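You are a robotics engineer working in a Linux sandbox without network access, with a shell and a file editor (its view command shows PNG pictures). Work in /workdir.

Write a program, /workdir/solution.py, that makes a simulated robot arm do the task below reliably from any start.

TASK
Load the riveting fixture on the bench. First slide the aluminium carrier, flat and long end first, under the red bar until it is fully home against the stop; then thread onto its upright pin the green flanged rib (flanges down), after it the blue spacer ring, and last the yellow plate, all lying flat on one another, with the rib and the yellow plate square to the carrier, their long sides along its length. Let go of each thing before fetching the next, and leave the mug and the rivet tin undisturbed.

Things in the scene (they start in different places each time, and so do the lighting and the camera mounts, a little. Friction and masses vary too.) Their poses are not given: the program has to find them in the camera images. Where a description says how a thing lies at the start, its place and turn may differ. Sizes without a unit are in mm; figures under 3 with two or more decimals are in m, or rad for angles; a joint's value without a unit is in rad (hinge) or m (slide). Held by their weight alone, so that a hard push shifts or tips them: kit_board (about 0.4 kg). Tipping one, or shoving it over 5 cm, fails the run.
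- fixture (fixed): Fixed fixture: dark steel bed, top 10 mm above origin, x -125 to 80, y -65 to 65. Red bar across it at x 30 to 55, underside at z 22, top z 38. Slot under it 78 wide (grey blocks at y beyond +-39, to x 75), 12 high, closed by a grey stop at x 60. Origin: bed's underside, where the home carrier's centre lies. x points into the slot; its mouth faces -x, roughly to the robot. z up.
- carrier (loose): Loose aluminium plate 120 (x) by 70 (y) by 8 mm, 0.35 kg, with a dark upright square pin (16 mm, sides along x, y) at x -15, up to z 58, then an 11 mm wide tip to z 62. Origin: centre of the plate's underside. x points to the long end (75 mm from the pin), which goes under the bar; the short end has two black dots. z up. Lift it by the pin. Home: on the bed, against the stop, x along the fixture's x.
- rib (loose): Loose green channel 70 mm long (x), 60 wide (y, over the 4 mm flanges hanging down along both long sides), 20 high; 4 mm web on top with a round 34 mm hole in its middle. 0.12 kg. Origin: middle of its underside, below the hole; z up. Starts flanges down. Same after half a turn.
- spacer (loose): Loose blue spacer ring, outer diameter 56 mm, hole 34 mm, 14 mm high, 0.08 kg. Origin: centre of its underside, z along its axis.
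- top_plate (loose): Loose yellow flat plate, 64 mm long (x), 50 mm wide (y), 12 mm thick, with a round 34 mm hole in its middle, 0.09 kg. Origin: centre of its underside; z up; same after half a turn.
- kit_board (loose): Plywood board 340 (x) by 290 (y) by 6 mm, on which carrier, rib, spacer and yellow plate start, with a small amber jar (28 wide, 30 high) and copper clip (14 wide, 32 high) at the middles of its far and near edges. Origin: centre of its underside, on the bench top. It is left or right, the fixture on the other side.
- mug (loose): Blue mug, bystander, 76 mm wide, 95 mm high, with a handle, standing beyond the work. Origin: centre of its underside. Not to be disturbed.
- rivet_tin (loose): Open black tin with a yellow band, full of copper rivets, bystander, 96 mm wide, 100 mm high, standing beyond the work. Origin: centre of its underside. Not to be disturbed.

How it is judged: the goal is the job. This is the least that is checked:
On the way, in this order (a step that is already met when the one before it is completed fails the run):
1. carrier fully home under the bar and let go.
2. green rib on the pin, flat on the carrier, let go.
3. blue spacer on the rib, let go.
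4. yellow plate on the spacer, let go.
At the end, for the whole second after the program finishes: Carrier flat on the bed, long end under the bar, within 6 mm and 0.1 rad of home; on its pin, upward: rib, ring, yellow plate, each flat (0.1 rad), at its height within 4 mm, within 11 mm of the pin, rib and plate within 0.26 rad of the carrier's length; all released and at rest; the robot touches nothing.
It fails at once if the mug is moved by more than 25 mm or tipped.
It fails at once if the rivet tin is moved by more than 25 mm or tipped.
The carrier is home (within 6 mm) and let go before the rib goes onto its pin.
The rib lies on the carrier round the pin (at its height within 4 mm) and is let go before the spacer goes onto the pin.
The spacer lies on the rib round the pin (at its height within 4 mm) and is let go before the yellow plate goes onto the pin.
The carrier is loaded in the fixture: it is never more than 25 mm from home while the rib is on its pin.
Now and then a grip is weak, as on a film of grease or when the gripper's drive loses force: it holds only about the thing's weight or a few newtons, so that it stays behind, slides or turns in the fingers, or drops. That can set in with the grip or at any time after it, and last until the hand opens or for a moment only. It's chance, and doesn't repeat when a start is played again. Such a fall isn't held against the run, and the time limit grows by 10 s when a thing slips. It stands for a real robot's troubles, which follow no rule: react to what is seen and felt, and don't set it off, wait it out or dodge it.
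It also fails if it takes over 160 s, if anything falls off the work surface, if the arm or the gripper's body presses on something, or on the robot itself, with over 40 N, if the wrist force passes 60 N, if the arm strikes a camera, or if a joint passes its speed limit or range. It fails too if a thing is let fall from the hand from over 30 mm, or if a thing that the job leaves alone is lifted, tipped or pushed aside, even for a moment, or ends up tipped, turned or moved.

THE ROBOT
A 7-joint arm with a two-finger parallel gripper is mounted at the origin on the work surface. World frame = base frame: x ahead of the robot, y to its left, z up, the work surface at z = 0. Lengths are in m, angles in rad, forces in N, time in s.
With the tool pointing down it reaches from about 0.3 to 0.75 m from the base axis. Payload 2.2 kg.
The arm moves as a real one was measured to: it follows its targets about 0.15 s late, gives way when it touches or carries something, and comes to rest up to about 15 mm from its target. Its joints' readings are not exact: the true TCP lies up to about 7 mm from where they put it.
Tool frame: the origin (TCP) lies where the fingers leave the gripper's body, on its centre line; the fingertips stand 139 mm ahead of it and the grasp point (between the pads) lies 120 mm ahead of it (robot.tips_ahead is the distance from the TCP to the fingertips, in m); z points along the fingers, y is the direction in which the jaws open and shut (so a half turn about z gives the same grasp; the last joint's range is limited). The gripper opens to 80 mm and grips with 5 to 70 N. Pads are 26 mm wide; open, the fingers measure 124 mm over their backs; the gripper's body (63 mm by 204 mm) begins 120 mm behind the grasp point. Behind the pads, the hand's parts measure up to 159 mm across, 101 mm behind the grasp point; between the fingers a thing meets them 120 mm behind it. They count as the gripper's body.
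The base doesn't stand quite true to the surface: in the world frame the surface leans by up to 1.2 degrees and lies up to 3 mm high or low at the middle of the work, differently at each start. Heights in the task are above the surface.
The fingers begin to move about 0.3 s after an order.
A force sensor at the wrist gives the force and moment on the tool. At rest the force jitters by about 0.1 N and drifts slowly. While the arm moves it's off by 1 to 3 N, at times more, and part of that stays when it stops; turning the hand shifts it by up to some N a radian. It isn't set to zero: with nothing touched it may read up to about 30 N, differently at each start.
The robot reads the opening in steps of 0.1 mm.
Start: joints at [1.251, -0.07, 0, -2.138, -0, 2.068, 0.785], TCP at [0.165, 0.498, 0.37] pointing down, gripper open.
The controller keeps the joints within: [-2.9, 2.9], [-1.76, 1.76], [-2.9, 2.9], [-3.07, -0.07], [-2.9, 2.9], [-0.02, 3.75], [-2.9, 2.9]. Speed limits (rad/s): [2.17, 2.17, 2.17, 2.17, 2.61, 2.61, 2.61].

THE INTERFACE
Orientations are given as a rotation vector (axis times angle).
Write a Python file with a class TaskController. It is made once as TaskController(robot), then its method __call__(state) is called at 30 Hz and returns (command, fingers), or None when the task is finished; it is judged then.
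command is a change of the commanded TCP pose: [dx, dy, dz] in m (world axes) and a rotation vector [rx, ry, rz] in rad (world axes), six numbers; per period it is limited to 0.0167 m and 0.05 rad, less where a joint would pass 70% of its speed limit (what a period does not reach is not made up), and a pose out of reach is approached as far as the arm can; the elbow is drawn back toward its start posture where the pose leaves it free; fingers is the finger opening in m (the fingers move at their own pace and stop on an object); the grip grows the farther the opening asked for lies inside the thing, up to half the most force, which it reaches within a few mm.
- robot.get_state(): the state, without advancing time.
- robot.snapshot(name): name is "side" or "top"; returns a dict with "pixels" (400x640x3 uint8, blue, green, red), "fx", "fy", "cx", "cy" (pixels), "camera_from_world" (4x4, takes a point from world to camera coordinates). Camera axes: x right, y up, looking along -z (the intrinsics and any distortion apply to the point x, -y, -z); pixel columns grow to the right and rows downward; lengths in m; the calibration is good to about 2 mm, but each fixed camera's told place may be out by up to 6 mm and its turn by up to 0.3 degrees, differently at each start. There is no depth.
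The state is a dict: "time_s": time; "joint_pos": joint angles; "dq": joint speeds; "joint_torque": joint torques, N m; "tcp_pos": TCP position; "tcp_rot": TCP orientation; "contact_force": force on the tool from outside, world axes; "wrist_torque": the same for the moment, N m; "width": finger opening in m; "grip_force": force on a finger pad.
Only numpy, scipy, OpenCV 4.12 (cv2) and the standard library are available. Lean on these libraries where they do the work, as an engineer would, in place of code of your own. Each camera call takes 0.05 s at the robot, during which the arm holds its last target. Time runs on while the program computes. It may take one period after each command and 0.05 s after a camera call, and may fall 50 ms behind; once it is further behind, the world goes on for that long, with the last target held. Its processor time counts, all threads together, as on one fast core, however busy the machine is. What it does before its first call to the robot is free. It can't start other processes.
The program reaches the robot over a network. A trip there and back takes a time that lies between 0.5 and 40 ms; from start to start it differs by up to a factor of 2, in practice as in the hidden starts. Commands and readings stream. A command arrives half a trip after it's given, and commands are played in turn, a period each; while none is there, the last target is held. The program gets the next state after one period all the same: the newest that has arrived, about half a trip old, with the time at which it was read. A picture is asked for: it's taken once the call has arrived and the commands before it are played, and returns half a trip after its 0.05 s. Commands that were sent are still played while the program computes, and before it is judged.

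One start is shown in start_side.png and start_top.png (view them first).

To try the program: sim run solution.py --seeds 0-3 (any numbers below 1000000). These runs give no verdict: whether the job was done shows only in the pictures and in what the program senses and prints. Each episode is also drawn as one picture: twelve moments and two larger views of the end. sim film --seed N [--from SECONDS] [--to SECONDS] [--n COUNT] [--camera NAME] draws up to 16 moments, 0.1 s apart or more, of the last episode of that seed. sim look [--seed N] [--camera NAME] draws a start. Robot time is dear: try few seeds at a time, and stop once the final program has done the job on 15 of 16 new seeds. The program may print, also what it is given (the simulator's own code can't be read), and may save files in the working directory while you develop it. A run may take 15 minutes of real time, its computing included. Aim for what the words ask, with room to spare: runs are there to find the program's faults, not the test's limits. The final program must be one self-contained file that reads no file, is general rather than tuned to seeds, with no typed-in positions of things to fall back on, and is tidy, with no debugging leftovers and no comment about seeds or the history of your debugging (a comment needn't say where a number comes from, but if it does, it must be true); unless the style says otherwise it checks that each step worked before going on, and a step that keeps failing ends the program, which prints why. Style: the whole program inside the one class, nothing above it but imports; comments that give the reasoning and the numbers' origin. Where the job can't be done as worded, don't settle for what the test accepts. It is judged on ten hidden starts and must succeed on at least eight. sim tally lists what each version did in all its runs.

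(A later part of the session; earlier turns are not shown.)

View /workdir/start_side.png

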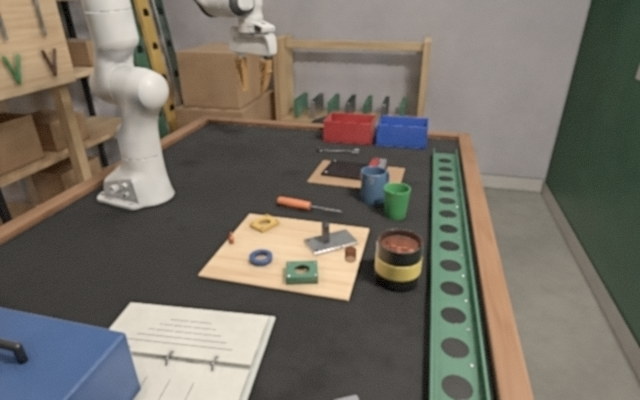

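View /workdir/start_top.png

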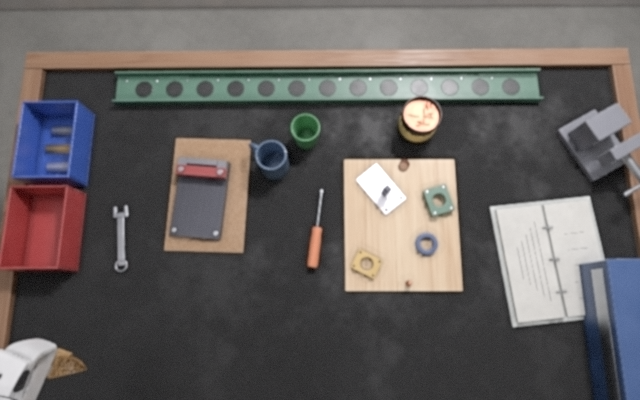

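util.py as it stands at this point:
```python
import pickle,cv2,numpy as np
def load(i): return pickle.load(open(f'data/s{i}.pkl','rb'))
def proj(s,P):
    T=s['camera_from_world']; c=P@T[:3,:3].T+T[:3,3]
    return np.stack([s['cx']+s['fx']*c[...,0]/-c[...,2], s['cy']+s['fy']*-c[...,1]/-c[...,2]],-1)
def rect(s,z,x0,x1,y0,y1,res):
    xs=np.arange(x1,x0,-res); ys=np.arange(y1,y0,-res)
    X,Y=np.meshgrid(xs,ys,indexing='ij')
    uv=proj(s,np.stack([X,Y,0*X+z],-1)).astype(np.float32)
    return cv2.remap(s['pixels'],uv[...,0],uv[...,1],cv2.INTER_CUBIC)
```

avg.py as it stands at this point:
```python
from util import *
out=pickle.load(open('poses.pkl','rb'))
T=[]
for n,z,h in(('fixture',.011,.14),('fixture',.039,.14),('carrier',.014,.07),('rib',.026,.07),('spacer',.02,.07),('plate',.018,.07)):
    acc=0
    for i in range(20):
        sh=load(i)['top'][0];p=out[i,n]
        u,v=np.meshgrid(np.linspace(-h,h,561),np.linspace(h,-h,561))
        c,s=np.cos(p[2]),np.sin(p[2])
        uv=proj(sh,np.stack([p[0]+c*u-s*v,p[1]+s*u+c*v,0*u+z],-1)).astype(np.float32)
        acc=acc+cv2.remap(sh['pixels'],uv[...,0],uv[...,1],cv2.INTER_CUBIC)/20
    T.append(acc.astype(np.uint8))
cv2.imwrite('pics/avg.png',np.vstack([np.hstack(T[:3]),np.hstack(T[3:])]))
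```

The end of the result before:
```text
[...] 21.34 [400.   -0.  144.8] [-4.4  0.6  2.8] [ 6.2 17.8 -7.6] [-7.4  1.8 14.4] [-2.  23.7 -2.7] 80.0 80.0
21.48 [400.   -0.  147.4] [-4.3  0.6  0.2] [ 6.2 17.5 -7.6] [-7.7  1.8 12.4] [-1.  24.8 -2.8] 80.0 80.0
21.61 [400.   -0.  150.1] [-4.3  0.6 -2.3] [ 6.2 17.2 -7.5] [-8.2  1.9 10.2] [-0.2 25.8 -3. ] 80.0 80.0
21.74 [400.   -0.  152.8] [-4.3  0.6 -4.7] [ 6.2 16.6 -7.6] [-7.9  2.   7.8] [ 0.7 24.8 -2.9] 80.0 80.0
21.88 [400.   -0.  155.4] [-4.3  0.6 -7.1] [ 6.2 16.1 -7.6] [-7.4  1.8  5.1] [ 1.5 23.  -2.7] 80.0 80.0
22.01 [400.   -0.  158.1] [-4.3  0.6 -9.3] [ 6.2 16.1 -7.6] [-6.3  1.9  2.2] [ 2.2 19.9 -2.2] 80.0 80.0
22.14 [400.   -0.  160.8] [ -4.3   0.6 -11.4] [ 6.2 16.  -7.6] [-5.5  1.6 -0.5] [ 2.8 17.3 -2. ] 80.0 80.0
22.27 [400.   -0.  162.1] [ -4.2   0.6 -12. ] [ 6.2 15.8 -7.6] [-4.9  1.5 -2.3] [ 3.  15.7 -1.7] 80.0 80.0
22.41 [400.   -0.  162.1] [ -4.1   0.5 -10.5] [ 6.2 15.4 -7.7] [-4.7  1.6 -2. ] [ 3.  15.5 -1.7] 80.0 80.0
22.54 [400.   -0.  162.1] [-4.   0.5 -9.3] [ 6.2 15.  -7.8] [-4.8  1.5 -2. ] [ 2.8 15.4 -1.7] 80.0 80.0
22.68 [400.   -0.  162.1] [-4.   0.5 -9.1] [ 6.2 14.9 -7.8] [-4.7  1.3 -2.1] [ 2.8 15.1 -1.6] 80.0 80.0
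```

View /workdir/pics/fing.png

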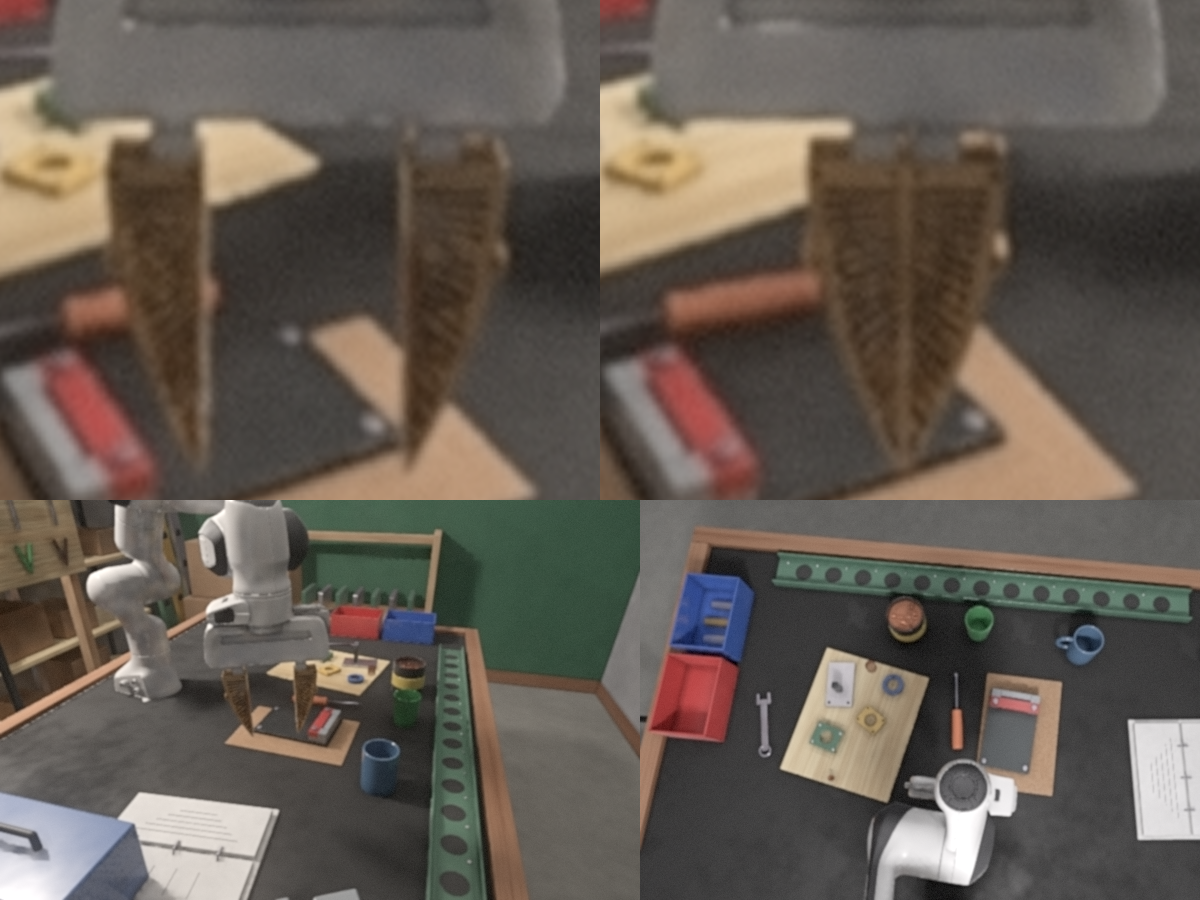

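```bash
cd /workdir; cat > solution.py <<'E'
from collections import deque

import cv2
import numpy as np
from scipy.optimize import least_squares
from scipy.spatial.transform import Rotation
from scipy.special import expit


class TaskController:
    """Loads the riveting fixture: the carrier under the bar, then rib, spacer and plate on its pin.

    The top camera gives places and turns, touch gives heights. Camera and arm may disagree by
    some 15 mm while a hole clears the pin by under 6 mm, so the pin serves as a calibration mark:
    closed jaws put it at a known place of the arm, and the camera then sees where that is.

    A pose is (x, y, yaw) as the camera sees it; hand positions are those of the point between the
    fingertips as the arm reads it. The job is a generator that yields once per control period.
    """

    class Setback(Exception):
        """A try has failed; the text says how."""

    DT = 1 / 30
    TRIES = 5

    # Upright solids, in mm and mirrored in y: centre x, y, half length, half width (None: a disc),
    # hole radius, bottom, top. The first of each thing is its main, coloured body. Sizes are the
    # task's; bolts, dots and rivets (the discs off the axis) were measured in top pictures.
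    SOLIDS = {
        "fixture": [(42.5, 0, 12.5, 65, 0, 22, 38), (-22.5, 0, 102.5, 65, 0, 0, 10),
                    (52.5, 52, 22.5, 13, 0, 10, 22), (67.5, 0, 7.5, 39, 0, 10, 22),
                    (-110, 53, 7, None, 0, 10, 12), (42.5, 51, 7, None, 0, 38, 40)],
        "carrier": [(0, 0, 60, 35, 0, 0, 8), (-50, 25, 3, None, 0, 8, 8.2), (-15, 0, 8, 8, 0, 8, 60)],
        "rib": [(0, 0, 35, 30, 17, 16, 20), (0, 28, 35, 2, 0, 0, 16),
                (28, 22, 3.5, None, 0, 20, 21), (-28, 22, 3.5, None, 0, 20, 21)],
        "spacer": [(0, 0, 28, None, 17, 0, 14)],
        "plate": [(0, 0, 32, 25, 17, 0, 12),
                  (26, 19, 2, None, 0, 12, 12.2), (-26, 19, 2, None, 0, 12, 12.2)],
    }

    # From the task, in m.
    BOARD_TOP = 0.006
    BED_TOP = 0.010
    CARRIER_TOP = 0.018
    PIN_X = -0.015
    PIN_WIDTH = 0.016
    PIN_LENGTH = 0.054
    THICKNESS = {"rib": 0.020, "spacer": 0.014, "plate": 0.012}

    # Grasps as (turn of the hand against the part, width between the jaws). The rib is only held
    # by its flanges: a finger at its end would meet the bar.
    GRASPS = {"rib": [(0, 0.060)],
              "spacer": [(k * np.pi / 12, 0.056) for k in range(12)],
              "plate": [(0, 0.050), (np.pi / 2, 0.064)]}

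    SAFE_Z = 0.125     # fingertips clear the tallest bystander, the 100 mm tin
    STAGING_X = -0.048  # the carrier set down here lies wholly on the bed, 18 mm short of the bar

    def __init__(self, robot):
        self.robot = robot
        self.job = self.load_fixture()
        self.goal = None
        self.fingers = 0.08
        self.held = None                 # width of the thing in the jaws
        self.trim = np.zeros(6)          # learnt correction of the commanded pose
        self.trimming = np.ones(6)       # the axes on which it is being learnt
        self.trail = deque(maxlen=6)     # recent goals: the arm was measured to lag five periods
        self.forces = deque(maxlen=6)
        self.seen = {}                   # thing -> pose
        self.base = {}                   # thing -> nominal height of its underside
        self.anchors = {}                # site -> (place, arm reading minus camera reading there)
        self.stack = []                  # parts that lie on the pin
        self.deck_z = None               # top of the carrier in the fixture, as the arm reads it

    def __call__(self, state):
        self.sense(state)
        try:
            next(self.job)
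        except StopIteration:
            return None
        except self.Setback as why:
            print(f"Stopped: {why}")
            return None
        return self.servo(), self.fingers

    # ------------------------------------------------------------------ the job

    def load_fixture(self):
        self.take_picture()
        self.locate("fixture")
        for name in ("carrier", *self.THICKNESS):
            self.locate(name)
        yield from self.persist("calibrating on the pin", self.calibrate)
        yield from self.persist("loading the carrier", self.load_carrier)
        for name in self.THICKNESS:
            yield from self.persist(f"threading the {name}", self.load_part, name)
        print("The fixture is loaded.")

    def persist(self, title, step, *args):
        """Repeat a step until it works. Each try starts from a fresh picture."""
        for _ in range(self.TRIES):
            try:
                return (yield from step(*args))
            except self.Setback as why:
                print(f"{self.time:.1f} s, {title}: {why}")
                place = self.tip[:2]
                yield from self.release(self.width + 0.014)
                yield from self.look(place, self.home_pin())
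        raise self.Setback(f"{title} failed {self.TRIES} times")

    def calibrate(self):
        """Centre the pin between the jaws one way, then the other, and see where it stands."""
        carrier = self.locate("carrier")
        pin = self.pin_of(carrier)
        yaw, _ = self.carrier_yaws(carrier)
        first = self.hand_yaw(pin, carrier[2], near=yaw)
        # A 56 mm opening misses the pin despite 20 mm of error, yet a finger lands on the plate.
        yield from self.reach(self.to_arm(pin), first, 0.056, self.base["carrier"] + 0.008, 0.010)
        across, readings = [], []
        for turn in (first, yaw):
            yield from self.move(self.goal, turn)
            yield from self.settle()
            yield from self.grip(self.PIN_WIDTH)
            across.append(self.jaw_axis())
            readings.append(across[-1] @ self.tip[:2])
            yield from self.release(0.056)
        yield from self.look(pin)
        pin = self.pin_of(self.locate("carrier"))
        self.anchors["board"] = pin, np.linalg.solve(across, readings) - pin

    def load_carrier(self):
        self.locate("carrier")
        if not self.is_staged():
            yield from self.stage_carrier()
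        yield from self.slide_home()

    def stage_carrier(self):
        """Set the carrier on the bed before the slot, and calibrate again there."""
        carrier, fixture = self.seen["carrier"], self.seen["fixture"]
        pin = self.to_arm(self.pin_of(carrier))
        # Jaws along the carrier: their faces, not friction, then bear the long end's overhang.
        yaw, end_yaw = self.carrier_yaws(carrier)
        floor = yield from self.reach(pin, yaw, 0.044, self.base["carrier"] + 0.008, 0.008)
        in_hand = self.along_pads(pin)
        yield from self.grip(self.PIN_WIDTH)
        hang = self.tip[2] - floor + 0.008
        spot = self.point(fixture, self.STAGING_X + self.PIN_X)
        # 58 mm clears the bar and what stands on the board (38 mm), with room for height errors.
        yield from self.carry(self.to_arm(spot) - in_hand * self.heading(end_yaw), end_yaw, 0.058 + hang)
        yield from self.move([*self.goal[:2], self.BED_TOP + 0.025 + hang])
        yield from self.touch_down(self.BED_TOP - 0.020 + hang)
        left_at = self.tip[:2] + in_hand * self.heading(self.hand_turn)
        yield from self.release(0.044)
        self.seen["carrier"] = np.r_[self.point(fixture, self.STAGING_X), fixture[2]]
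        yield from self.look(spot, yaw=self.hand_yaw(spot, fixture[2]))
        pin = self.pin_of(self.locate("carrier"))
        if not self.is_staged():
            raise self.Setback("the carrier does not lie before the slot")
        # Between sites the calibration changes by a few mm; more means that the carrier has slipped.
        if np.linalg.norm(left_at - self.to_arm(pin)) < 0.008:
            self.anchors["fixture"] = pin, left_at - pin

    def slide_home(self):
        """Take the pin afresh, with the carrier lying flat, and push it along the bed to the stop."""
        carrier, fixture = self.seen["carrier"], self.seen["fixture"]
        pin = self.to_arm(self.pin_of(carrier))
        yaw = self.hand_yaw(pin, carrier[2])
        pile = self.pile_height()
        floor = yield from self.reach(pin, yaw, 0.040, self.CARRIER_TOP + pile, 0.006)
        self.deck_z = floor - pile
        yaw += self.wrap(fixture[2] - carrier[2])
        inward = self.heading(fixture[2])
        end = self.to_arm(self.home_pin()) - self.along_pads(pin) * self.heading(yaw)
        yield from self.grip(self.PIN_WIDTH)
        # Aiming 2 mm low keeps the carrier on the bed, so that its nose passes under the bar.
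        self.trimming[:] = 1, 1, 0, 1, 1, 1
        start = end + inward * (inward @ (self.tip[:2] - end))
        yield from self.move([*start, self.goal[2] - 0.002], yaw, speed=0.03)
        yield from self.settle()
        yield from self.push(inward, end)
        across = self.jaw_axis()
        left_at = self.tip[:2]
        yield from self.release(0.036)
        self.seen["carrier"] = fixture + [*(left_at - end), 0]
        yield from self.look(self.home_pin(), self.seen["rib"])
        pin = self.pin_of(self.locate("carrier"))
        # The jaws have fixed the pin across the slot, whether or not it slid along the pads.
        error = np.clip(across @ (left_at - self.to_arm(pin)), -0.006, 0.006)
        self.anchors["fixture"] = pin, self.to_arm(pin) + error * across - pin
        if not self.is_home():
            raise self.Setback("the carrier is not home")

    def load_part(self, name):
        self.locate("carrier")
        if not self.is_home():
            yield from self.slide_home()
        self.locate(name)
        felt_seated = False
        if not self.is_threaded(name):
            felt_seated = yield from self.thread(name)
            waiting = [self.seen[n] for n in self.THICKNESS if n != name and n not in self.stack]
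            yield from self.look(self.home_pin(), *waiting)
            self.locate(name)
            if not self.is_threaded(name):
                raise self.Setback("it does not lie square on the pin")
        if not felt_seated:
            yield from self.check_height(name)
        self.stack.append(name)

    def thread(self, name):
        """Fetch a part and lower it over the pin. True if it was felt to land at its height."""
        part, carrier = self.seen[name], self.seen["carrier"]
        turn, width = self.choose_grasp(name)
        centre = self.to_arm(part[:2])
        pile = self.pile_height()
        # Beside a part that is already on the pin the fingertips would find nothing to touch.
        known = self.deck_z + pile if self.is_round_pin(name) else None
        floor = yield from self.reach(centre, self.hand_yaw(centre, part[2] + turn),
                                      min(width + 0.016, 0.08), self.base[name], 0.0025, known)
        in_hand = self.along_pads(centre)
        yield from self.grip(width)
        hang = self.tip[2] - floor
        start, start_yaw = self.tip, self.yaw
        pin = self.to_arm(self.pin_of(carrier))
        yaw = self.hand_yaw(pin, carrier[2] + (0 if name == "spacer" else turn))
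        pads, jaws = self.heading(yaw), self.heading(yaw + np.pi / 2)
        above = self.deck_z + self.PIN_LENGTH + hang
        seat = self.deck_z + pile + hang
        yield from self.carry(pin - in_hand * pads, yaw, above + 0.012)
        # The jaws centre the part across, so a miss is looked for mainly along the pads (mm).
        for along, across in ((0, 0), (6, 0), (-6, 0), (0, 6), (0, -6), (12, 0), (-12, 0)):
            aim = pin + (along / 1000 - in_hand) * pads + across / 1000 * jaws
            yield from self.move([*aim, self.goal[2]])
            yield from self.settle()
            landed = yield from self.touch_down(seat - 0.006, required=False)
            # The pin's shoulder stops even the last part 16 mm above its seat.
            if landed < seat + 0.012:
                yield from self.release(min(width + 0.014, 0.08))
                self.seen[name] = np.r_[self.pin_of(carrier), carrier[2]]
                return abs(landed - seat) < 0.003
            yield from self.move([*self.goal[:2], max(above, landed) + 0.008])
        # It must have shifted in the fingers: put it back, to take it afresh.
        yield from self.carry(start[:2], start_yaw, above + 0.012)
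        yield from self.touch_down(start[2] - 0.008, required=False)
        raise self.Setback("the hole does not find the pin")

    def check_height(self, name):
        """Feel the top of the stack with the fingers astride the pin."""
        pin = self.to_arm(self.seen[name][:2])
        top = self.pile_height() + self.THICKNESS[name]
        felt = yield from self.reach(pin, self.hand_yaw(pin, self.seen[name][2]), 0.040,
                                     self.CARRIER_TOP + top, 0.004)
        yield from self.look(self.home_pin())
        if abs(felt - self.deck_z - top) > 0.0035:
            raise self.Setback(f"its top is {1000 * (felt - self.deck_z - top):.0f} mm off its height")

    # ------------------------------------------------------------------ checks and geometry

    def is_staged(self):
        """The carrier lies on the bed, clear of its bolts and near enough in line to be slid."""
        x, y, turn = self.relative(self.seen["carrier"], self.seen["fixture"])
        return -0.066 < x < 0.008 and abs(y) < 0.012 and abs(turn) < 0.2

    def is_home(self):
        """Well inside the 6 mm and 0.1 rad allowed; the slot itself leaves 4 mm sideways."""
        x, y, turn = self.relative(self.seen["carrier"], self.seen["fixture"])
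        return abs(x) < 0.003 and abs(y) < 0.0045 and abs(turn) < 0.07

    def is_round_pin(self, name):
        """A hole round the pin is at most 7 mm off it; 2 mm are added for the camera."""
        return np.linalg.norm(self.seen[name][:2] - self.pin_of(self.seen["carrier"])) < 0.009

    def is_threaded(self, name):
        askew = abs(self.wrap(2 * (self.seen[name][2] - self.seen["carrier"][2])) / 2)
        return self.is_round_pin(name) and (name == "spacer" or askew < 0.13)

    def pile_height(self):
        return sum(self.THICKNESS[name] for name in self.stack)

    def pin_of(self, carrier):
        return self.point(carrier, self.PIN_X)

    def home_pin(self):
        return self.pin_of(self.seen["fixture"])

    def point(self, pose, x):
        return pose[:2] + x * self.heading(pose[2])

    def relative(self, pose, frame):
        return (*((pose[:2] - frame[:2]) @ self.rotation(frame[2])), self.wrap(pose[2] - frame[2]))

    def to_arm(self, place):
        """Where the arm must read to be at a place that the camera sees."""
        if not self.anchors:
            return place
        (near, offset), *rest = sorted(self.anchors.values(), key=lambda a: np.linalg.norm(a[0] - place))
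        if rest:
            # The frames differ by a slight turn and scale, a complex factor given by two anchors.
            # The added (0.15 m)^2 keeps close anchors from magnifying their noise.
            span, change = complex(*(rest[0][0] - near)), complex(*(rest[0][1] - offset))
            drift = change * span.conjugate() / (abs(span) ** 2 + 0.15 ** 2) * complex(*(place - near))
            offset = offset + [drift.real, drift.imag]
        return place + offset

    def along_pads(self, place):
        """How far a place lies from the hand in the direction that the jaws do not centre."""
        return self.heading(self.hand_turn) @ (place - self.tip[:2])

    def jaw_axis(self):
        return self.heading(self.hand_turn + np.pi / 2)

    @staticmethod
    def last_joint(place, yaw):
        """Angle of joint 7 with the hand pointing down; 0.785 follows from the start posture."""
        return 0.785 + np.arctan2(place[1], place[0]) - yaw

    def hand_yaw(self, place, yaw, near=None):
        """The nearest of the half turns that give the same grasp and stay off the joint's limit."""
        near = self.yaw if near is None else near
        options = [a for a in yaw + np.pi * np.arange(-4, 5) if abs(self.last_joint(place, a)) < 2.5]
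        return min(options, key=lambda a: abs(a - near))

    def carrier_yaws(self, carrier):
        """Hand yaws to take and to leave the carrier, jaws along it, that spare joint 7 most."""
        fixture = self.seen["fixture"]
        turn = self.wrap(fixture[2] - carrier[2])
        pairs = [(a, a + turn + k * 2 * np.pi) for k in (-1, 0, 1)
                 for a in carrier[2] + np.pi * (np.arange(-4, 5) + 0.5)]
        return min(pairs, key=lambda p: max(abs(self.last_joint(carrier, p[0])),
                                            abs(self.last_joint(fixture, p[1]))))

    @staticmethod
    def wrap(angle):
        return (angle + np.pi) % (2 * np.pi) - np.pi

    @staticmethod
    def heading(angle):
        return np.array([np.cos(angle), np.sin(angle)])

    @staticmethod
    def rotation(angle):
        return np.array([[np.cos(angle), -np.sin(angle)], [np.sin(angle), np.cos(angle)]])

    # ------------------------------------------------------------------ motions

    def look(self, *places, yaw=None):
        """Draw the arm back to where it hides none of the places, and take a picture."""
        def merit(y):
            # Halfway up to the camera, the wrist covers the bench at about twice its own y.
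            room = min(np.hypot(p[0] - 0.30, p[1] - 1.9 * y) for p in places)
            return min(room, 0.25) - 0.1 * abs(y - self.goal[1])

        park = [0.30, max(np.linspace(-0.1, 0.1, 11), key=merit), self.SAFE_Z]
        yield from self.move([*self.goal[:2], self.SAFE_Z], guard=np.inf)
        yield from self.move(park, self.hand_yaw(park, self.yaw if yaw is None else yaw))
        yield from self.wait(0.2)
        self.take_picture()

    def reach(self, place, yaw, opening, nominal, lift, floor=None):
        """Bring the open fingertips to `lift` above the floor at a place; return the floor's height.

        Unless it is known, the floor is found by touch: the arm's error and the bench's lean put
        it up to about 15 mm from its nominal height.
        """
        self.fingers = opening
        yield from self.move([*place, self.SAFE_Z], yaw)
        yield from self.move([*place, nominal + 0.050])
        yield from self.settle(0.002)
        if floor is None:
            yield from self.move([*place, nominal + 0.022], speed=0.06, guard=10)
            floor = yield from self.touch_down(nominal - 0.025)
            self.trim[2] += 0.004   # about half the measured dead band that a reversal has to cross
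        yield from self.move([*place, floor + lift], speed=0.06)
        yield from self.settle()
        return floor

    def carry(self, place, yaw, height):
        """Lift the held thing and take it to a place, low so that a fall does little harm."""
        self.trimming[:] = 1
        yield from self.move([*self.goal[:2], height], speed=0.15)
        # The tall bystanders stand beyond the work, so the path bends toward the robot.
        via = np.r_[(self.goal[:2] + place) / 2, height]
        if np.linalg.norm(self.goal[:2] - place) > 0.1:
            via[0] = min(self.goal[0], place[0], 0.48)
        yield from self.move([*place, height], yaw, speed=0.3, via=via)
        yield from self.settle()

    def move(self, end, yaw=None, speed=0.4, via=None, guard=20):
        """A smooth move, straight or bent toward `via`, broken off by a bump of `guard` N."""
        start, end, start_yaw = self.goal, np.array(end), self.yaw
        turn = 0 if yaw is None else yaw - start_yaw
        via = (start + end) / 2 if via is None else via
        length = np.linalg.norm(via - start) + np.linalg.norm(end - via)
        # The profile peaks at 1.5 times its mean rate: at most `speed`, 1.2 rad/s and 1.5 m/s^2.
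        duration = max(1.5 * length / speed, 1.5 * abs(turn) / 1.2, np.sqrt(6 * length / 1.5))
        rest = np.mean(self.forces, axis=0)
        for u in np.linspace(0, 1, int(duration / self.DT) + 2)[1:]:
            s = u * u * (3 - 2 * u)
            self.goal = (1 - s) ** 2 * start + 2 * s * (1 - s) * via + s * s * end
            self.yaw = start_yaw + s * turn
            yield from self.tick()
            if np.linalg.norm(self.force - rest) > guard:
                self.give_way()
                raise self.Setback("the hand has bumped into something")

    def settle(self, tolerance=0.0008):
        """Wait, for at most 2 s, until the hand stays at its goal on the axes being trimmed."""
        good = 0
        for _ in range(60):
            error = self.pose_error(self.goal, self.yaw) * self.trimming
            there = np.abs(error[:3]).max() < tolerance and np.abs(error[3:]).max() < 12 * tolerance
            good = good + 1 if there else 0
            if good == 3:
                return
            yield from self.tick()

    def touch_down(self, lowest, required=True):
        """Sink until something stops the hand, and return the fingertips' height there."""
        rest = np.mean(self.forces, axis=0)[2]
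        while self.goal[2] > lowest:
            self.goal = self.goal - [0, 0, 0.025 * self.DT]
            yield from self.tick()
            # Motion alone shifts the reading by up to 3 N or so; a real contact also halts the hand.
            if self.force[2] - rest > 4:
                height = self.tip[2]
                self.trimming[:3] = 0
                yield from self.wait(0.13)
                self.trimming[:3] = 1
                if height - self.tip[2] < 0.0015 or self.force[2] - rest > 10:
                    self.give_way([2])
                    return self.tip[2]
        if required:
            raise self.Setback("nothing was felt where a surface should be")
        yield from self.wait(0.2)
        return self.tip[2]

    def push(self, inward, end):
        """Slide the held carrier along `inward` until it is stopped, at `end` if all goes well."""
        rest = np.mean(self.forces, axis=0)[:2]
        # Sliding takes a few N, so 14 N is the stop; the arm needs some 15 mm of lead to give that.
        while inward @ (self.goal[:2] - end) < 0.025 and inward @ (rest - self.force[:2]) < 14:
            if inward @ (self.goal[:2] - end) > 0:
                self.trimming[:] = 0
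            self.goal = self.goal + np.r_[inward, 0] * 0.025 * self.DT
            yield from self.tick()
        self.give_way()
        yield from self.wait(0.3)

    def give_way(self, axes=(0, 1, 2)):
        """Stop leaning on an obstacle: make the goal the place that has been reached."""
        self.goal = np.array([self.tip[i] if i in axes else self.goal[i] for i in range(3)])
        self.trail.clear()

    def grip(self, width):
        """Close on a thing of this width; 10 mm inside it gives the full force."""
        self.trimming[:] = 0
        self.fingers = width - 0.010
        yield from self.await_fingers()
        if abs(self.width - width) > 0.004:
            raise self.Setback(f"the jaws closed to {1000 * self.width:.0f} mm, not {1000 * width:.0f} mm")
        self.held = width

    def release(self, opening):
        self.held = None
        self.trimming[:] = 0
        self.fingers = min(opening, 0.08)
        yield from self.await_fingers()
        self.trimming[:] = 1

    def await_fingers(self):
        """The fingers start 0.3 s after an order; wait that out, then until they stand still."""
        yield from self.wait(0.4)
        widths = deque(maxlen=4)
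        for _ in range(60):
            widths.append(self.width)
            if len(widths) == 4 and np.ptp(widths) < 0.0003:
                return
            yield from self.tick()

    def wait(self, seconds):
        for _ in range(round(seconds / self.DT)):
            yield from self.tick()

    def tick(self):
        """Let one period pass, watching the grip: the jaws close further once a thing is gone."""
        yield
        if self.held and self.width < self.held - 0.006:
            self.held = None
            raise self.Setback("it has slipped from the fingers")

    # ------------------------------------------------------------------ servo

    def sense(self, state):
        self.time, self.width = state["time_s"], state["width"]
        self.force = np.array(state["contact_force"])
        self.forces.append(self.force)
        self.hand = Rotation.from_rotvec(state["tcp_rot"])
        axes = self.hand.as_matrix()
        self.tip = state["tcp_pos"] + self.robot.tips_ahead * axes[:, 2]
        self.hand_turn = np.arctan2(axes[1, 0], axes[0, 0])
        if self.goal is None:
            self.goal, self.yaw = self.tip, self.hand_turn
            self.sent = np.array(state["tcp_pos"]), self.hand

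    @staticmethod
    def pointing_down(yaw):
        return Rotation.from_euler("xz", [np.pi, yaw])

    def pose_error(self, goal, yaw):
        return np.r_[goal - self.tip, (self.pointing_down(yaw) * self.hand.inv()).as_rotvec()]

    def servo(self):
        """The period's command. Friction holds the arm some mm off its target, so while it is slow
        the error against the lagged goal is integrated; 3/s is still stable with 0.17 s of lag."""
        self.trail.append((self.goal, self.yaw))
        goal, yaw = self.trail[0]
        if np.linalg.norm(self.goal - goal) < 0.012 and abs(self.yaw - yaw) < 0.04:
            bound = np.repeat([0.005, 0.02], 3)
            error = np.clip(self.pose_error(goal, yaw), -bound, bound)
            self.trim = np.clip(self.trim + 3 * self.DT * error * self.trimming, -5 * bound, 5 * bound)
        turned = Rotation.from_rotvec(self.trim[3:]) * self.pointing_down(self.yaw)
        tcp = self.goal + self.trim[:3] - turned.apply([0, 0, self.robot.tips_ahead])
        shift, turn = tcp - self.sent[0], (turned * self.sent[1].inv()).as_rotvec()
        # Keep within the interface's limits, so that `sent` stays the pose really commanded.
        shift /= max(1, np.linalg.norm(shift) / 0.016)
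        turn /= max(1, np.linalg.norm(turn) / 0.048)
        self.sent = self.sent[0] + shift, Rotation.from_rotvec(turn) * self.sent[1]
        return np.r_[shift, turn]

    # ------------------------------------------------------------------ vision

    def take_picture(self):
        self.shot = self.robot.snapshot("top")
        self.image = self.shot["pixels"].astype(np.float32)

    def project(self, points):
        shot = self.shot
        x, y, z = np.moveaxis(points @ shot["camera_from_world"][:3, :3].T
                              + shot["camera_from_world"][:3, 3], -1, 0)
        return np.stack([shot["cx"] - shot["fx"] * x / z, shot["cy"] + shot["fy"] * y / z], -1)

    def sample(self, places, height):
        """The picture's colours at a grid of places on a level plane."""
        pixels = self.project(np.dstack([places, np.full(places.shape[:2], height)]))
        return cv2.remap(self.image, pixels.astype(np.float32), None, cv2.INTER_LINEAR)

    @staticmethod
    def outside(solid, x, y):
        """Signed distance (mm) from a solid's outline, negative within it."""
        x, y = x - solid[0], np.abs(y) - solid[1]
        radius = np.hypot(x, y)
        edge = radius - solid[2] if solid[3] is None else np.maximum(abs(x) - solid[2], abs(y) - solid[3])
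        return np.maximum(edge, solid[4] - radius) if solid[4] else edge

    def support(self, name, pose):
        """Nominal height of what a thing lies on; it matters for parallax and for the approach."""
        if name == "fixture":
            return 0.0
        x, y, _ = self.relative(pose, self.seen["fixture"])
        if not (-0.125 < x < 0.080 and abs(y) < 0.065):
            return self.BOARD_TOP
        if name == "carrier" or abs(x) > 0.06 or abs(y) > 0.035:
            return self.BED_TOP
        return self.CARRIER_TOP + (self.pile_height() if np.hypot(x - self.PIN_X, y) < 0.03 else 0)

    def locate(self, name):
        """Find a thing in the picture: near where it is expected, or else anywhere in reach."""
        score = 0
        if name in self.seen:
            expected = self.seen[name]
            score, pose = self.match(name, expected[:2], (0.03, 0.03), self.support(name, expected))
        if score < 0.6:
            score, pose = self.match(name, np.array([0.52, 0.0]), (0.22, 0.48), self.BOARD_TOP)
        if score < 0.5:
            raise self.Setback(f"the {name} is not to be seen")
        self.base[name] = self.support(name, pose)
        # The coarse outline leaves the carrier's ends and the near-square parts' sides in doubt.
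        turns = {"carrier": (0, np.pi), "rib": (0, np.pi / 2), "plate": (0, np.pi / 2)}.get(name, (0,))
        _, self.seen[name] = min((self.fit(name, pose + [0, 0, turn]) for turn in turns),
                                 key=lambda result: result[0])
        return self.seen[name]

    def match(self, name, centre, extent, base):
        """Best normalised correlation of a thing's outline with a map of its colour, and the pose."""
        solid, cell = self.SOLIDS[name][0], 3.0
        reach = int((np.hypot(solid[2], solid[3] or 0) + 12) / cell)
        nx, ny = (int(1000 * e / cell) + reach for e in extent)
        places = centre + np.moveaxis(np.mgrid[-nx:nx + 1, -ny:ny + 1], 0, -1) * cell / 1000
        colours = self.sample(places, base + solid[6] / 1000)
        b, g, r = cv2.split(colours)
        light = (b + g + r) / 3 + 20
        tint = {"fixture": (r - g - 1.5 * abs(g - b)) / light,
                "carrier": (light - 3 * np.ptp(colours, axis=2)) / 500,
                "rib": (g - np.maximum(r, b)) / light,
                "spacer": (b - np.maximum(r, g)) / light,
                "plate": (np.minimum(r, g) - b) / light}[name].clip(0)
        grid = np.moveaxis(np.mgrid[-reach:reach + 1, -reach:reach + 1], 0, -1) * cell
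        best = 0, None
        # The bar alone does not tell the fixture's ends apart, but its mouth faces the robot.
        for yaw in np.arange(-8, 8) * np.pi / 16 if solid[3] else [0.0]:
            x, y = np.moveaxis(grid @ self.rotation(yaw), -1, 0)
            distance = self.outside(solid, x + solid[0], y)
            mask = (distance < 12).astype(np.float32)
            shape = expit(-distance / 1.5).astype(np.float32)
            shape = mask * (shape - np.average(shape, weights=mask))
            product, total, squares = (cv2.matchTemplate(a, k, cv2.TM_CCORR)
                                       for a, k in ((tint, shape), (tint, mask), (tint ** 2, mask)))
            # The added variance keeps faint noise from passing for a match.
            variance = squares - total ** 2 / mask.sum() + mask.sum() * 0.02 ** 2
            _, score, _, (j, i) = cv2.minMaxLoc(product / np.sqrt(variance * (shape ** 2).sum()))
            if score > best[0]:
                best = score, np.r_[places[i + reach, j + reach] - solid[0] / 1000 * self.heading(yaw), yaw]
        return best

    def fit(self, name, guess):
        """Refine a pose to a fraction of a pixel (2.6 mm); return the misfit and the pose.

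        The thing and the fixture's contents are drawn as blurred layers. Their colours are solved
        for linearly at each pose, which makes the fit independent of the lighting.
        """
        shot = self.shot
        camera = np.linalg.inv(shot["camera_from_world"])
        column, row = self.project(np.r_[guess[:2], self.base[name]]).astype(int)
        rows, columns = np.mgrid[max(row - 64, 0):min(row + 64, self.image.shape[0]),
                                 max(column - 64, 0):min(column + 64, self.image.shape[1])].reshape(2, -1)
        rays = np.c_[(columns - shot["cx"]) / shot["fx"], (shot["cy"] - rows) / shot["fy"],
                     -np.ones(len(rows))] @ camera[:3, :3].T
        slope = rays[:, :2] / rays[:, 2:]
        foot = camera[:2, 3] - slope * camera[2, 3]

        def layers(thing, pose, pixels):
            """(height, distance of each pixel from its edge) for the wall and top of each solid."""
            lean = slope[pixels] @ self.rotation(pose[2])
            start = 1000 * ((foot[pixels] - pose[:2]) @ self.rotation(pose[2]) + self.base[thing] * lean)
            for solid in self.SOLIDS[thing]:
                bottom, top = solid[5:]
                z = np.linspace(top, bottom, int((top - bottom + 13) / 8))[:, None]
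                distance = self.outside(solid, start[:, 0] + lean[:, 0] * z, start[:, 1] + lean[:, 1] * z)
                for face in [distance.min(0)] * (len(z) > 1) + [distance[0]]:
                    yield 1000 * self.base[thing] + top, face

        near = np.min([face for _, face in layers(name, guess, slice(None))], axis=0) < 8
        scenery = [layer for thing in ("fixture", "carrier", *self.stack)
                   if thing != name and thing in self.seen
                   for layer in layers(thing, self.seen[thing], near) if layer[1].min() < 0]
        colours = cv2.cvtColor(self.image[rows[near], columns[near]][None], cv2.COLOR_BGR2YCrCb)[0]
        ground = np.vstack([np.ones(near.sum()), 10 * (foot[near] - guess[:2]).T])
        unit = np.array([0.001, 0.001, 0.02])

        def misfit(step):
            drawn = sorted(scenery + list(layers(name, guess + step * unit, near)), key=lambda l: l[0])
            distance = np.array([face for _, face in drawn])
            residuals = []
            # Brightness is sharper in the pictures than hue, but counts less because of shadows.
            for blur, weight, values in ((1.3, 0.4, colours[:, :1]), (2.0, 1.0, colours[:, 1:])):
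                cover = expit(-distance / blur)
                cover[:-1] *= np.cumprod(1 - cover[:0:-1], axis=0)[::-1]
                basis = np.vstack([ground, cover])
                paint = np.linalg.solve(basis @ basis.T + 1e-3 * np.eye(len(basis)), basis @ values)
                residuals.append(weight * (values - basis.T @ paint).ravel())
            return np.concatenate(residuals)

        result = least_squares(misfit, np.zeros(3), loss="soft_l1", f_scale=4, xtol=1e-2, ftol=1e-3,
                               max_nfev=15)
        return result.cost / near.sum(), guess + result.x * unit

    def choose_grasp(self, name):
        """The grasp whose fingers come down on the plainest ground, away from other things."""
        pose = self.seen[name]

        def clutter(grasp):
            turn, width = grasp
            # Each finger's footprint (26 mm by up to 22 mm), from the open jaw outward.
            x, y = np.mgrid[-0.018:0.019:0.003, 0.008:0.033:0.003]
            prints = [pose[:2] + np.dstack([x, side * (width / 2 + y)]) @ self.rotation(pose[2] + turn).T
                      for side in (-1, 1)]
            colours = np.concatenate([self.sample(p, self.base[name]) for p in prints])
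            # The wider grasp leaves less room in the jaws, so it has to be clearly better.
            return colours.std(axis=(0, 1)).max() + 1000 * width

        return min(self.GRASPS[name], key=clutter)
E
cat > t2.py <<'E'
from util import *; import time,sys
from solution import TaskController as T
cv2.setNumThreads(1)
old=pickle.load(open('poses.pkl','rb')); out={}
class R:
    def snapshot(s,n): return s.s
for i in range(20):
    line=''; res=[]
    for k in range(2):
        r=R(); r.s=load(i)['top'][k]; c=T(r); c.take_picture(); t=time.process_time()
        for n in T.SOLIDS: c.locate(n)
        t=time.process_time()-t; res.append(c.seen)
    for n in T.SOLIDS:
        q=res[0][n]; out[i,n]=q; d=q-old[i,n]; e=q-res[1][n]
        sc=c.match(n,np.array([.52,0]),(.22,.48),.006)[0]
        im=c.image.copy(); u=c.project(np.r_[c.point(q,.04 if n=='fixture' else 0),.02]).astype(int)
        m=np.zeros((400,640),np.uint8); cv2.circle(m,tuple(map(int,u)),32 if n in('fixture','carrier') else 20,255,-1)
        c.image=cv2.inpaint(im.astype(np.uint8),m,3,cv2.INPAINT_TELEA).astype(np.float32); s2=c.match(n,np.array([.52,0]),(.22,.48),.006)[0]; c.image=im
        line+=f'{n[:3]} {sc:.2f}/{s2:.2f} d{np.hypot(*d[:2])*1e3:.1f} {c.wrap(2*d[2])/2:.2f} n{np.hypot(*e[:2])*1e3:.1f} | '
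    print(i,line,'%.2fs'%t)
pickle.dump(out,open('poses2.pkl','wb'))
E
OMP_NUM_THREADS=1 python3 t2.py; sed -i 's/poses.pkl/poses2.pkl/' avg.py; python3 avg.py
```

View /workdir/pics/avg.png

```text
0 fix 0.80/0.51 d0.9 -0.01 n0.0 | car 0.93/0.68 d0.3 -0.00 n0.0 | rib 0.81/0.20 d1.5 0.01 n0.0 | spa 0.87/0.21 d0.2 0.15 n0.0 | pla 0.79/0.48 d0.2 -0.00 n0.0 |  0.89s
1 fix 0.82/0.58 d0.4 0.00 n0.1 | car 0.88/0.66 d0.1 -0.00 n0.0 | rib 0.84/0.44 d0.5 -0.02 n0.0 | spa 0.80/0.24 d0.3 0.10 n0.0 | pla 0.75/0.47 d0.2 0.00 n0.0 |  0.79s
2 fix 0.78/0.53 d0.5 0.01 n0.0 | car 0.85/0.64 d0.3 -0.00 n0.0 | rib 0.81/0.17 d0.5 0.03 n0.0 | spa 0.82/0.30 d0.1 -0.48 n0.0 | pla 0.71/0.47 d0.5 -0.04 n0.1 |  0.82s
3 fix 0.77/0.60 d0.2 0.00 n0.0 | car 0.92/0.65 d0.3 -0.00 n0.0 | rib 0.84/0.22 d0.8 -0.01 n0.0 | spa 0.87/0.23 d0.1 -0.16 n0.0 | pla 0.72/0.47 d0.3 0.01 n0.1 |  0.84s
4 fix 0.79/0.62 d0.8 0.01 n0.0 | car 0.88/0.68 d0.2 -0.01 n0.1 | rib 0.83/0.11 d0.4 -0.00 n0.1 | spa 0.81/0.25 d0.1 0.16 n0.0 | pla 0.74/0.53 d0.4 -0.02 n0.0 |  0.81s
5 fix 0.79/0.59 d0.3 -0.00 n0.0 | car 0.90/0.69 d0.2 -0.00 n0.0 | rib 0.86/0.12 d0.1 -0.00 n0.0 | spa 0.88/0.25 d0.1 0.08 n0.0 | pla 0.79/0.50 d0.4 -0.00 n0.0 |  0.78s
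6 fix 0.78/0.58 d0.6 0.01 n0.0 | car 0.88/0.68 d0.4 -0.00 n0.0 | rib 0.83/0.11 d0.3 -0.00 n0.1 | spa 0.74/0.26 d0.3 0.06 n0.0 | pla 0.79/0.49 d0.3 -0.00 n0.0 |  0.70s
7 fix 0.78/0.55 d0.7 -0.00 n0.0 | car 0.86/0.63 d0.0 0.00 n0.0 | rib 0.76/0.48 d0.8 0.00 n0.0 | spa 0.85/0.31 d0.3 0.06 n0.0 | pla 0.74/0.49 d0.2 0.00 n0.0 |  0.78s
8 fix 0.78/0.46 d0.6 -0.00 n0.0 | car 0.90/0.66 d0.2 0.00 n0.0 | rib 0.84/0.22 d1.4 0.02 n0.0 | spa 0.87/0.21 d0.1 0.11 n0.1 | pla 0.78/0.53 d0.2 -0.01 n0.0 |  0.80s
9 fix 0.80/0.54 d0.6 -0.00 n0.0 | car 0.89/0.66 d0.2 0.00 n0.0 | rib 0.84/0.11 d0.4 -0.00 n0.0 | spa 0.81/0.26 d0.2 -0.08 n0.0 | pla 0.81/0.51 d0.3 0.00 n0.1 |  0.80s
10 fix 0.78/0.63 d0.6 -0.00 n0.0 | car 0.92/0.70 d0.3 -0.00 n0.0 | rib 0.81/0.47 d0.4 -0.01 n0.1 | spa 0.78/0.25 d0.1 -0.05 n0.0 | pla 0.83/0.50 d0.3 -0.01 n0.0 |  0.70s
11 fix 0.81/0.57 d0.4 0.00 n0.1 | car 0.89/0.67 d0.2 0.01 n0.1 | rib 0.83/0.40 d1.1 -0.00 n0.0 | spa 0.85/0.24 d0.1 0.07 n0.0 | pla 0.75/0.52 d0.2 0.00 n0.1 |  0.79s
12 fix 0.75/0.51 d0.8 0.01 n0.0 | car 0.86/0.65 d0.3 -0.00 n0.0 | rib 0.83/0.13 d0.8 0.01 n0.0 | spa 0.80/0.25 d0.0 -0.16 n0.0 | pla 0.79/0.43 d0.4 -0.01 n0.0 |  0.79s
13 fix 0.82/0.46 d1.4 0.00 n0.0 | car 0.92/0.68 d0.2 0.00 n0.0 | rib 0.83/0.12 d0.2 0.00 n0.0 | spa 0.81/0.27 d0.2 -0.02 n0.0 | pla 0.80/0.52 d0.3 0.02 n0.0 |  0.76s
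14 fix 0.71/0.62 d0.9 -0.00 n0.0 | car 0.81/0.68 d0.4 -0.00 n0.0 | rib 0.80/0.44 d1.3 0.03 n0.1 | spa 0.85/0.27 d0.2 0.06 n0.0 | pla 0.75/0.51 d0.0 0.00 n0.0 |  0.97s
15 fix 0.73/0.65 d1.4 -0.01 n0.1 | car 0.91/0.70 d0.2 -0.00 n0.0 | rib 0.79/0.21 d0.5 0.00 n0.0 | spa 0.74/0.15 d0.1 0.26 n0.0 | pla 0.75/0.48 d0.2 0.00 n0.0 |  0.85s
16 fix 0.80/0.59 d0.1 0.00 n0.0 | car 0.91/0.68 d0.1 -0.00 n0.0 | rib 0.80/0.15 d0.4 -0.02 n0.0 | spa 0.87/0.25 d0.3 -0.32 n0.0 | pla 0.79/0.47 d0.2 -0.01 n0.1 |  0.79s
17 fix 0.78/0.66 d0.2 0.01 n0.0 | car 0.86/0.68 d0.2 -0.01 n0.0 | rib 0.76/0.12 d1.1 -0.00 n0.1 | spa 0.71/0.23 d0.3 0.88 n0.0 | pla 0.77/0.50 d0.1 -0.01 n0.1 |  0.71s
18 fix 0.78/0.65 d1.1 -0.01 n0.0 | car 0.87/0.64 d0.1 0.00 n0.0 | rib 0.82/0.36 d0.1 -0.01 n0.0 | spa 0.82/0.25 d0.2 0.00 n0.0 | pla 0.84/0.46 d0.2 -0.00 n0.0 |  0.82s
19 fix 0.81/0.63 d1.1 0.00 n0.0 | car 0.86/0.62 d0.4 -0.00 n0.0 | rib 0.77/0.29 d0.4 0.01 n0.1 | spa 0.79/0.24 d0.3 0.07 n0.0 | pla 0.67/0.48 d0.2 0.00 n0.0 |  0.77s
```

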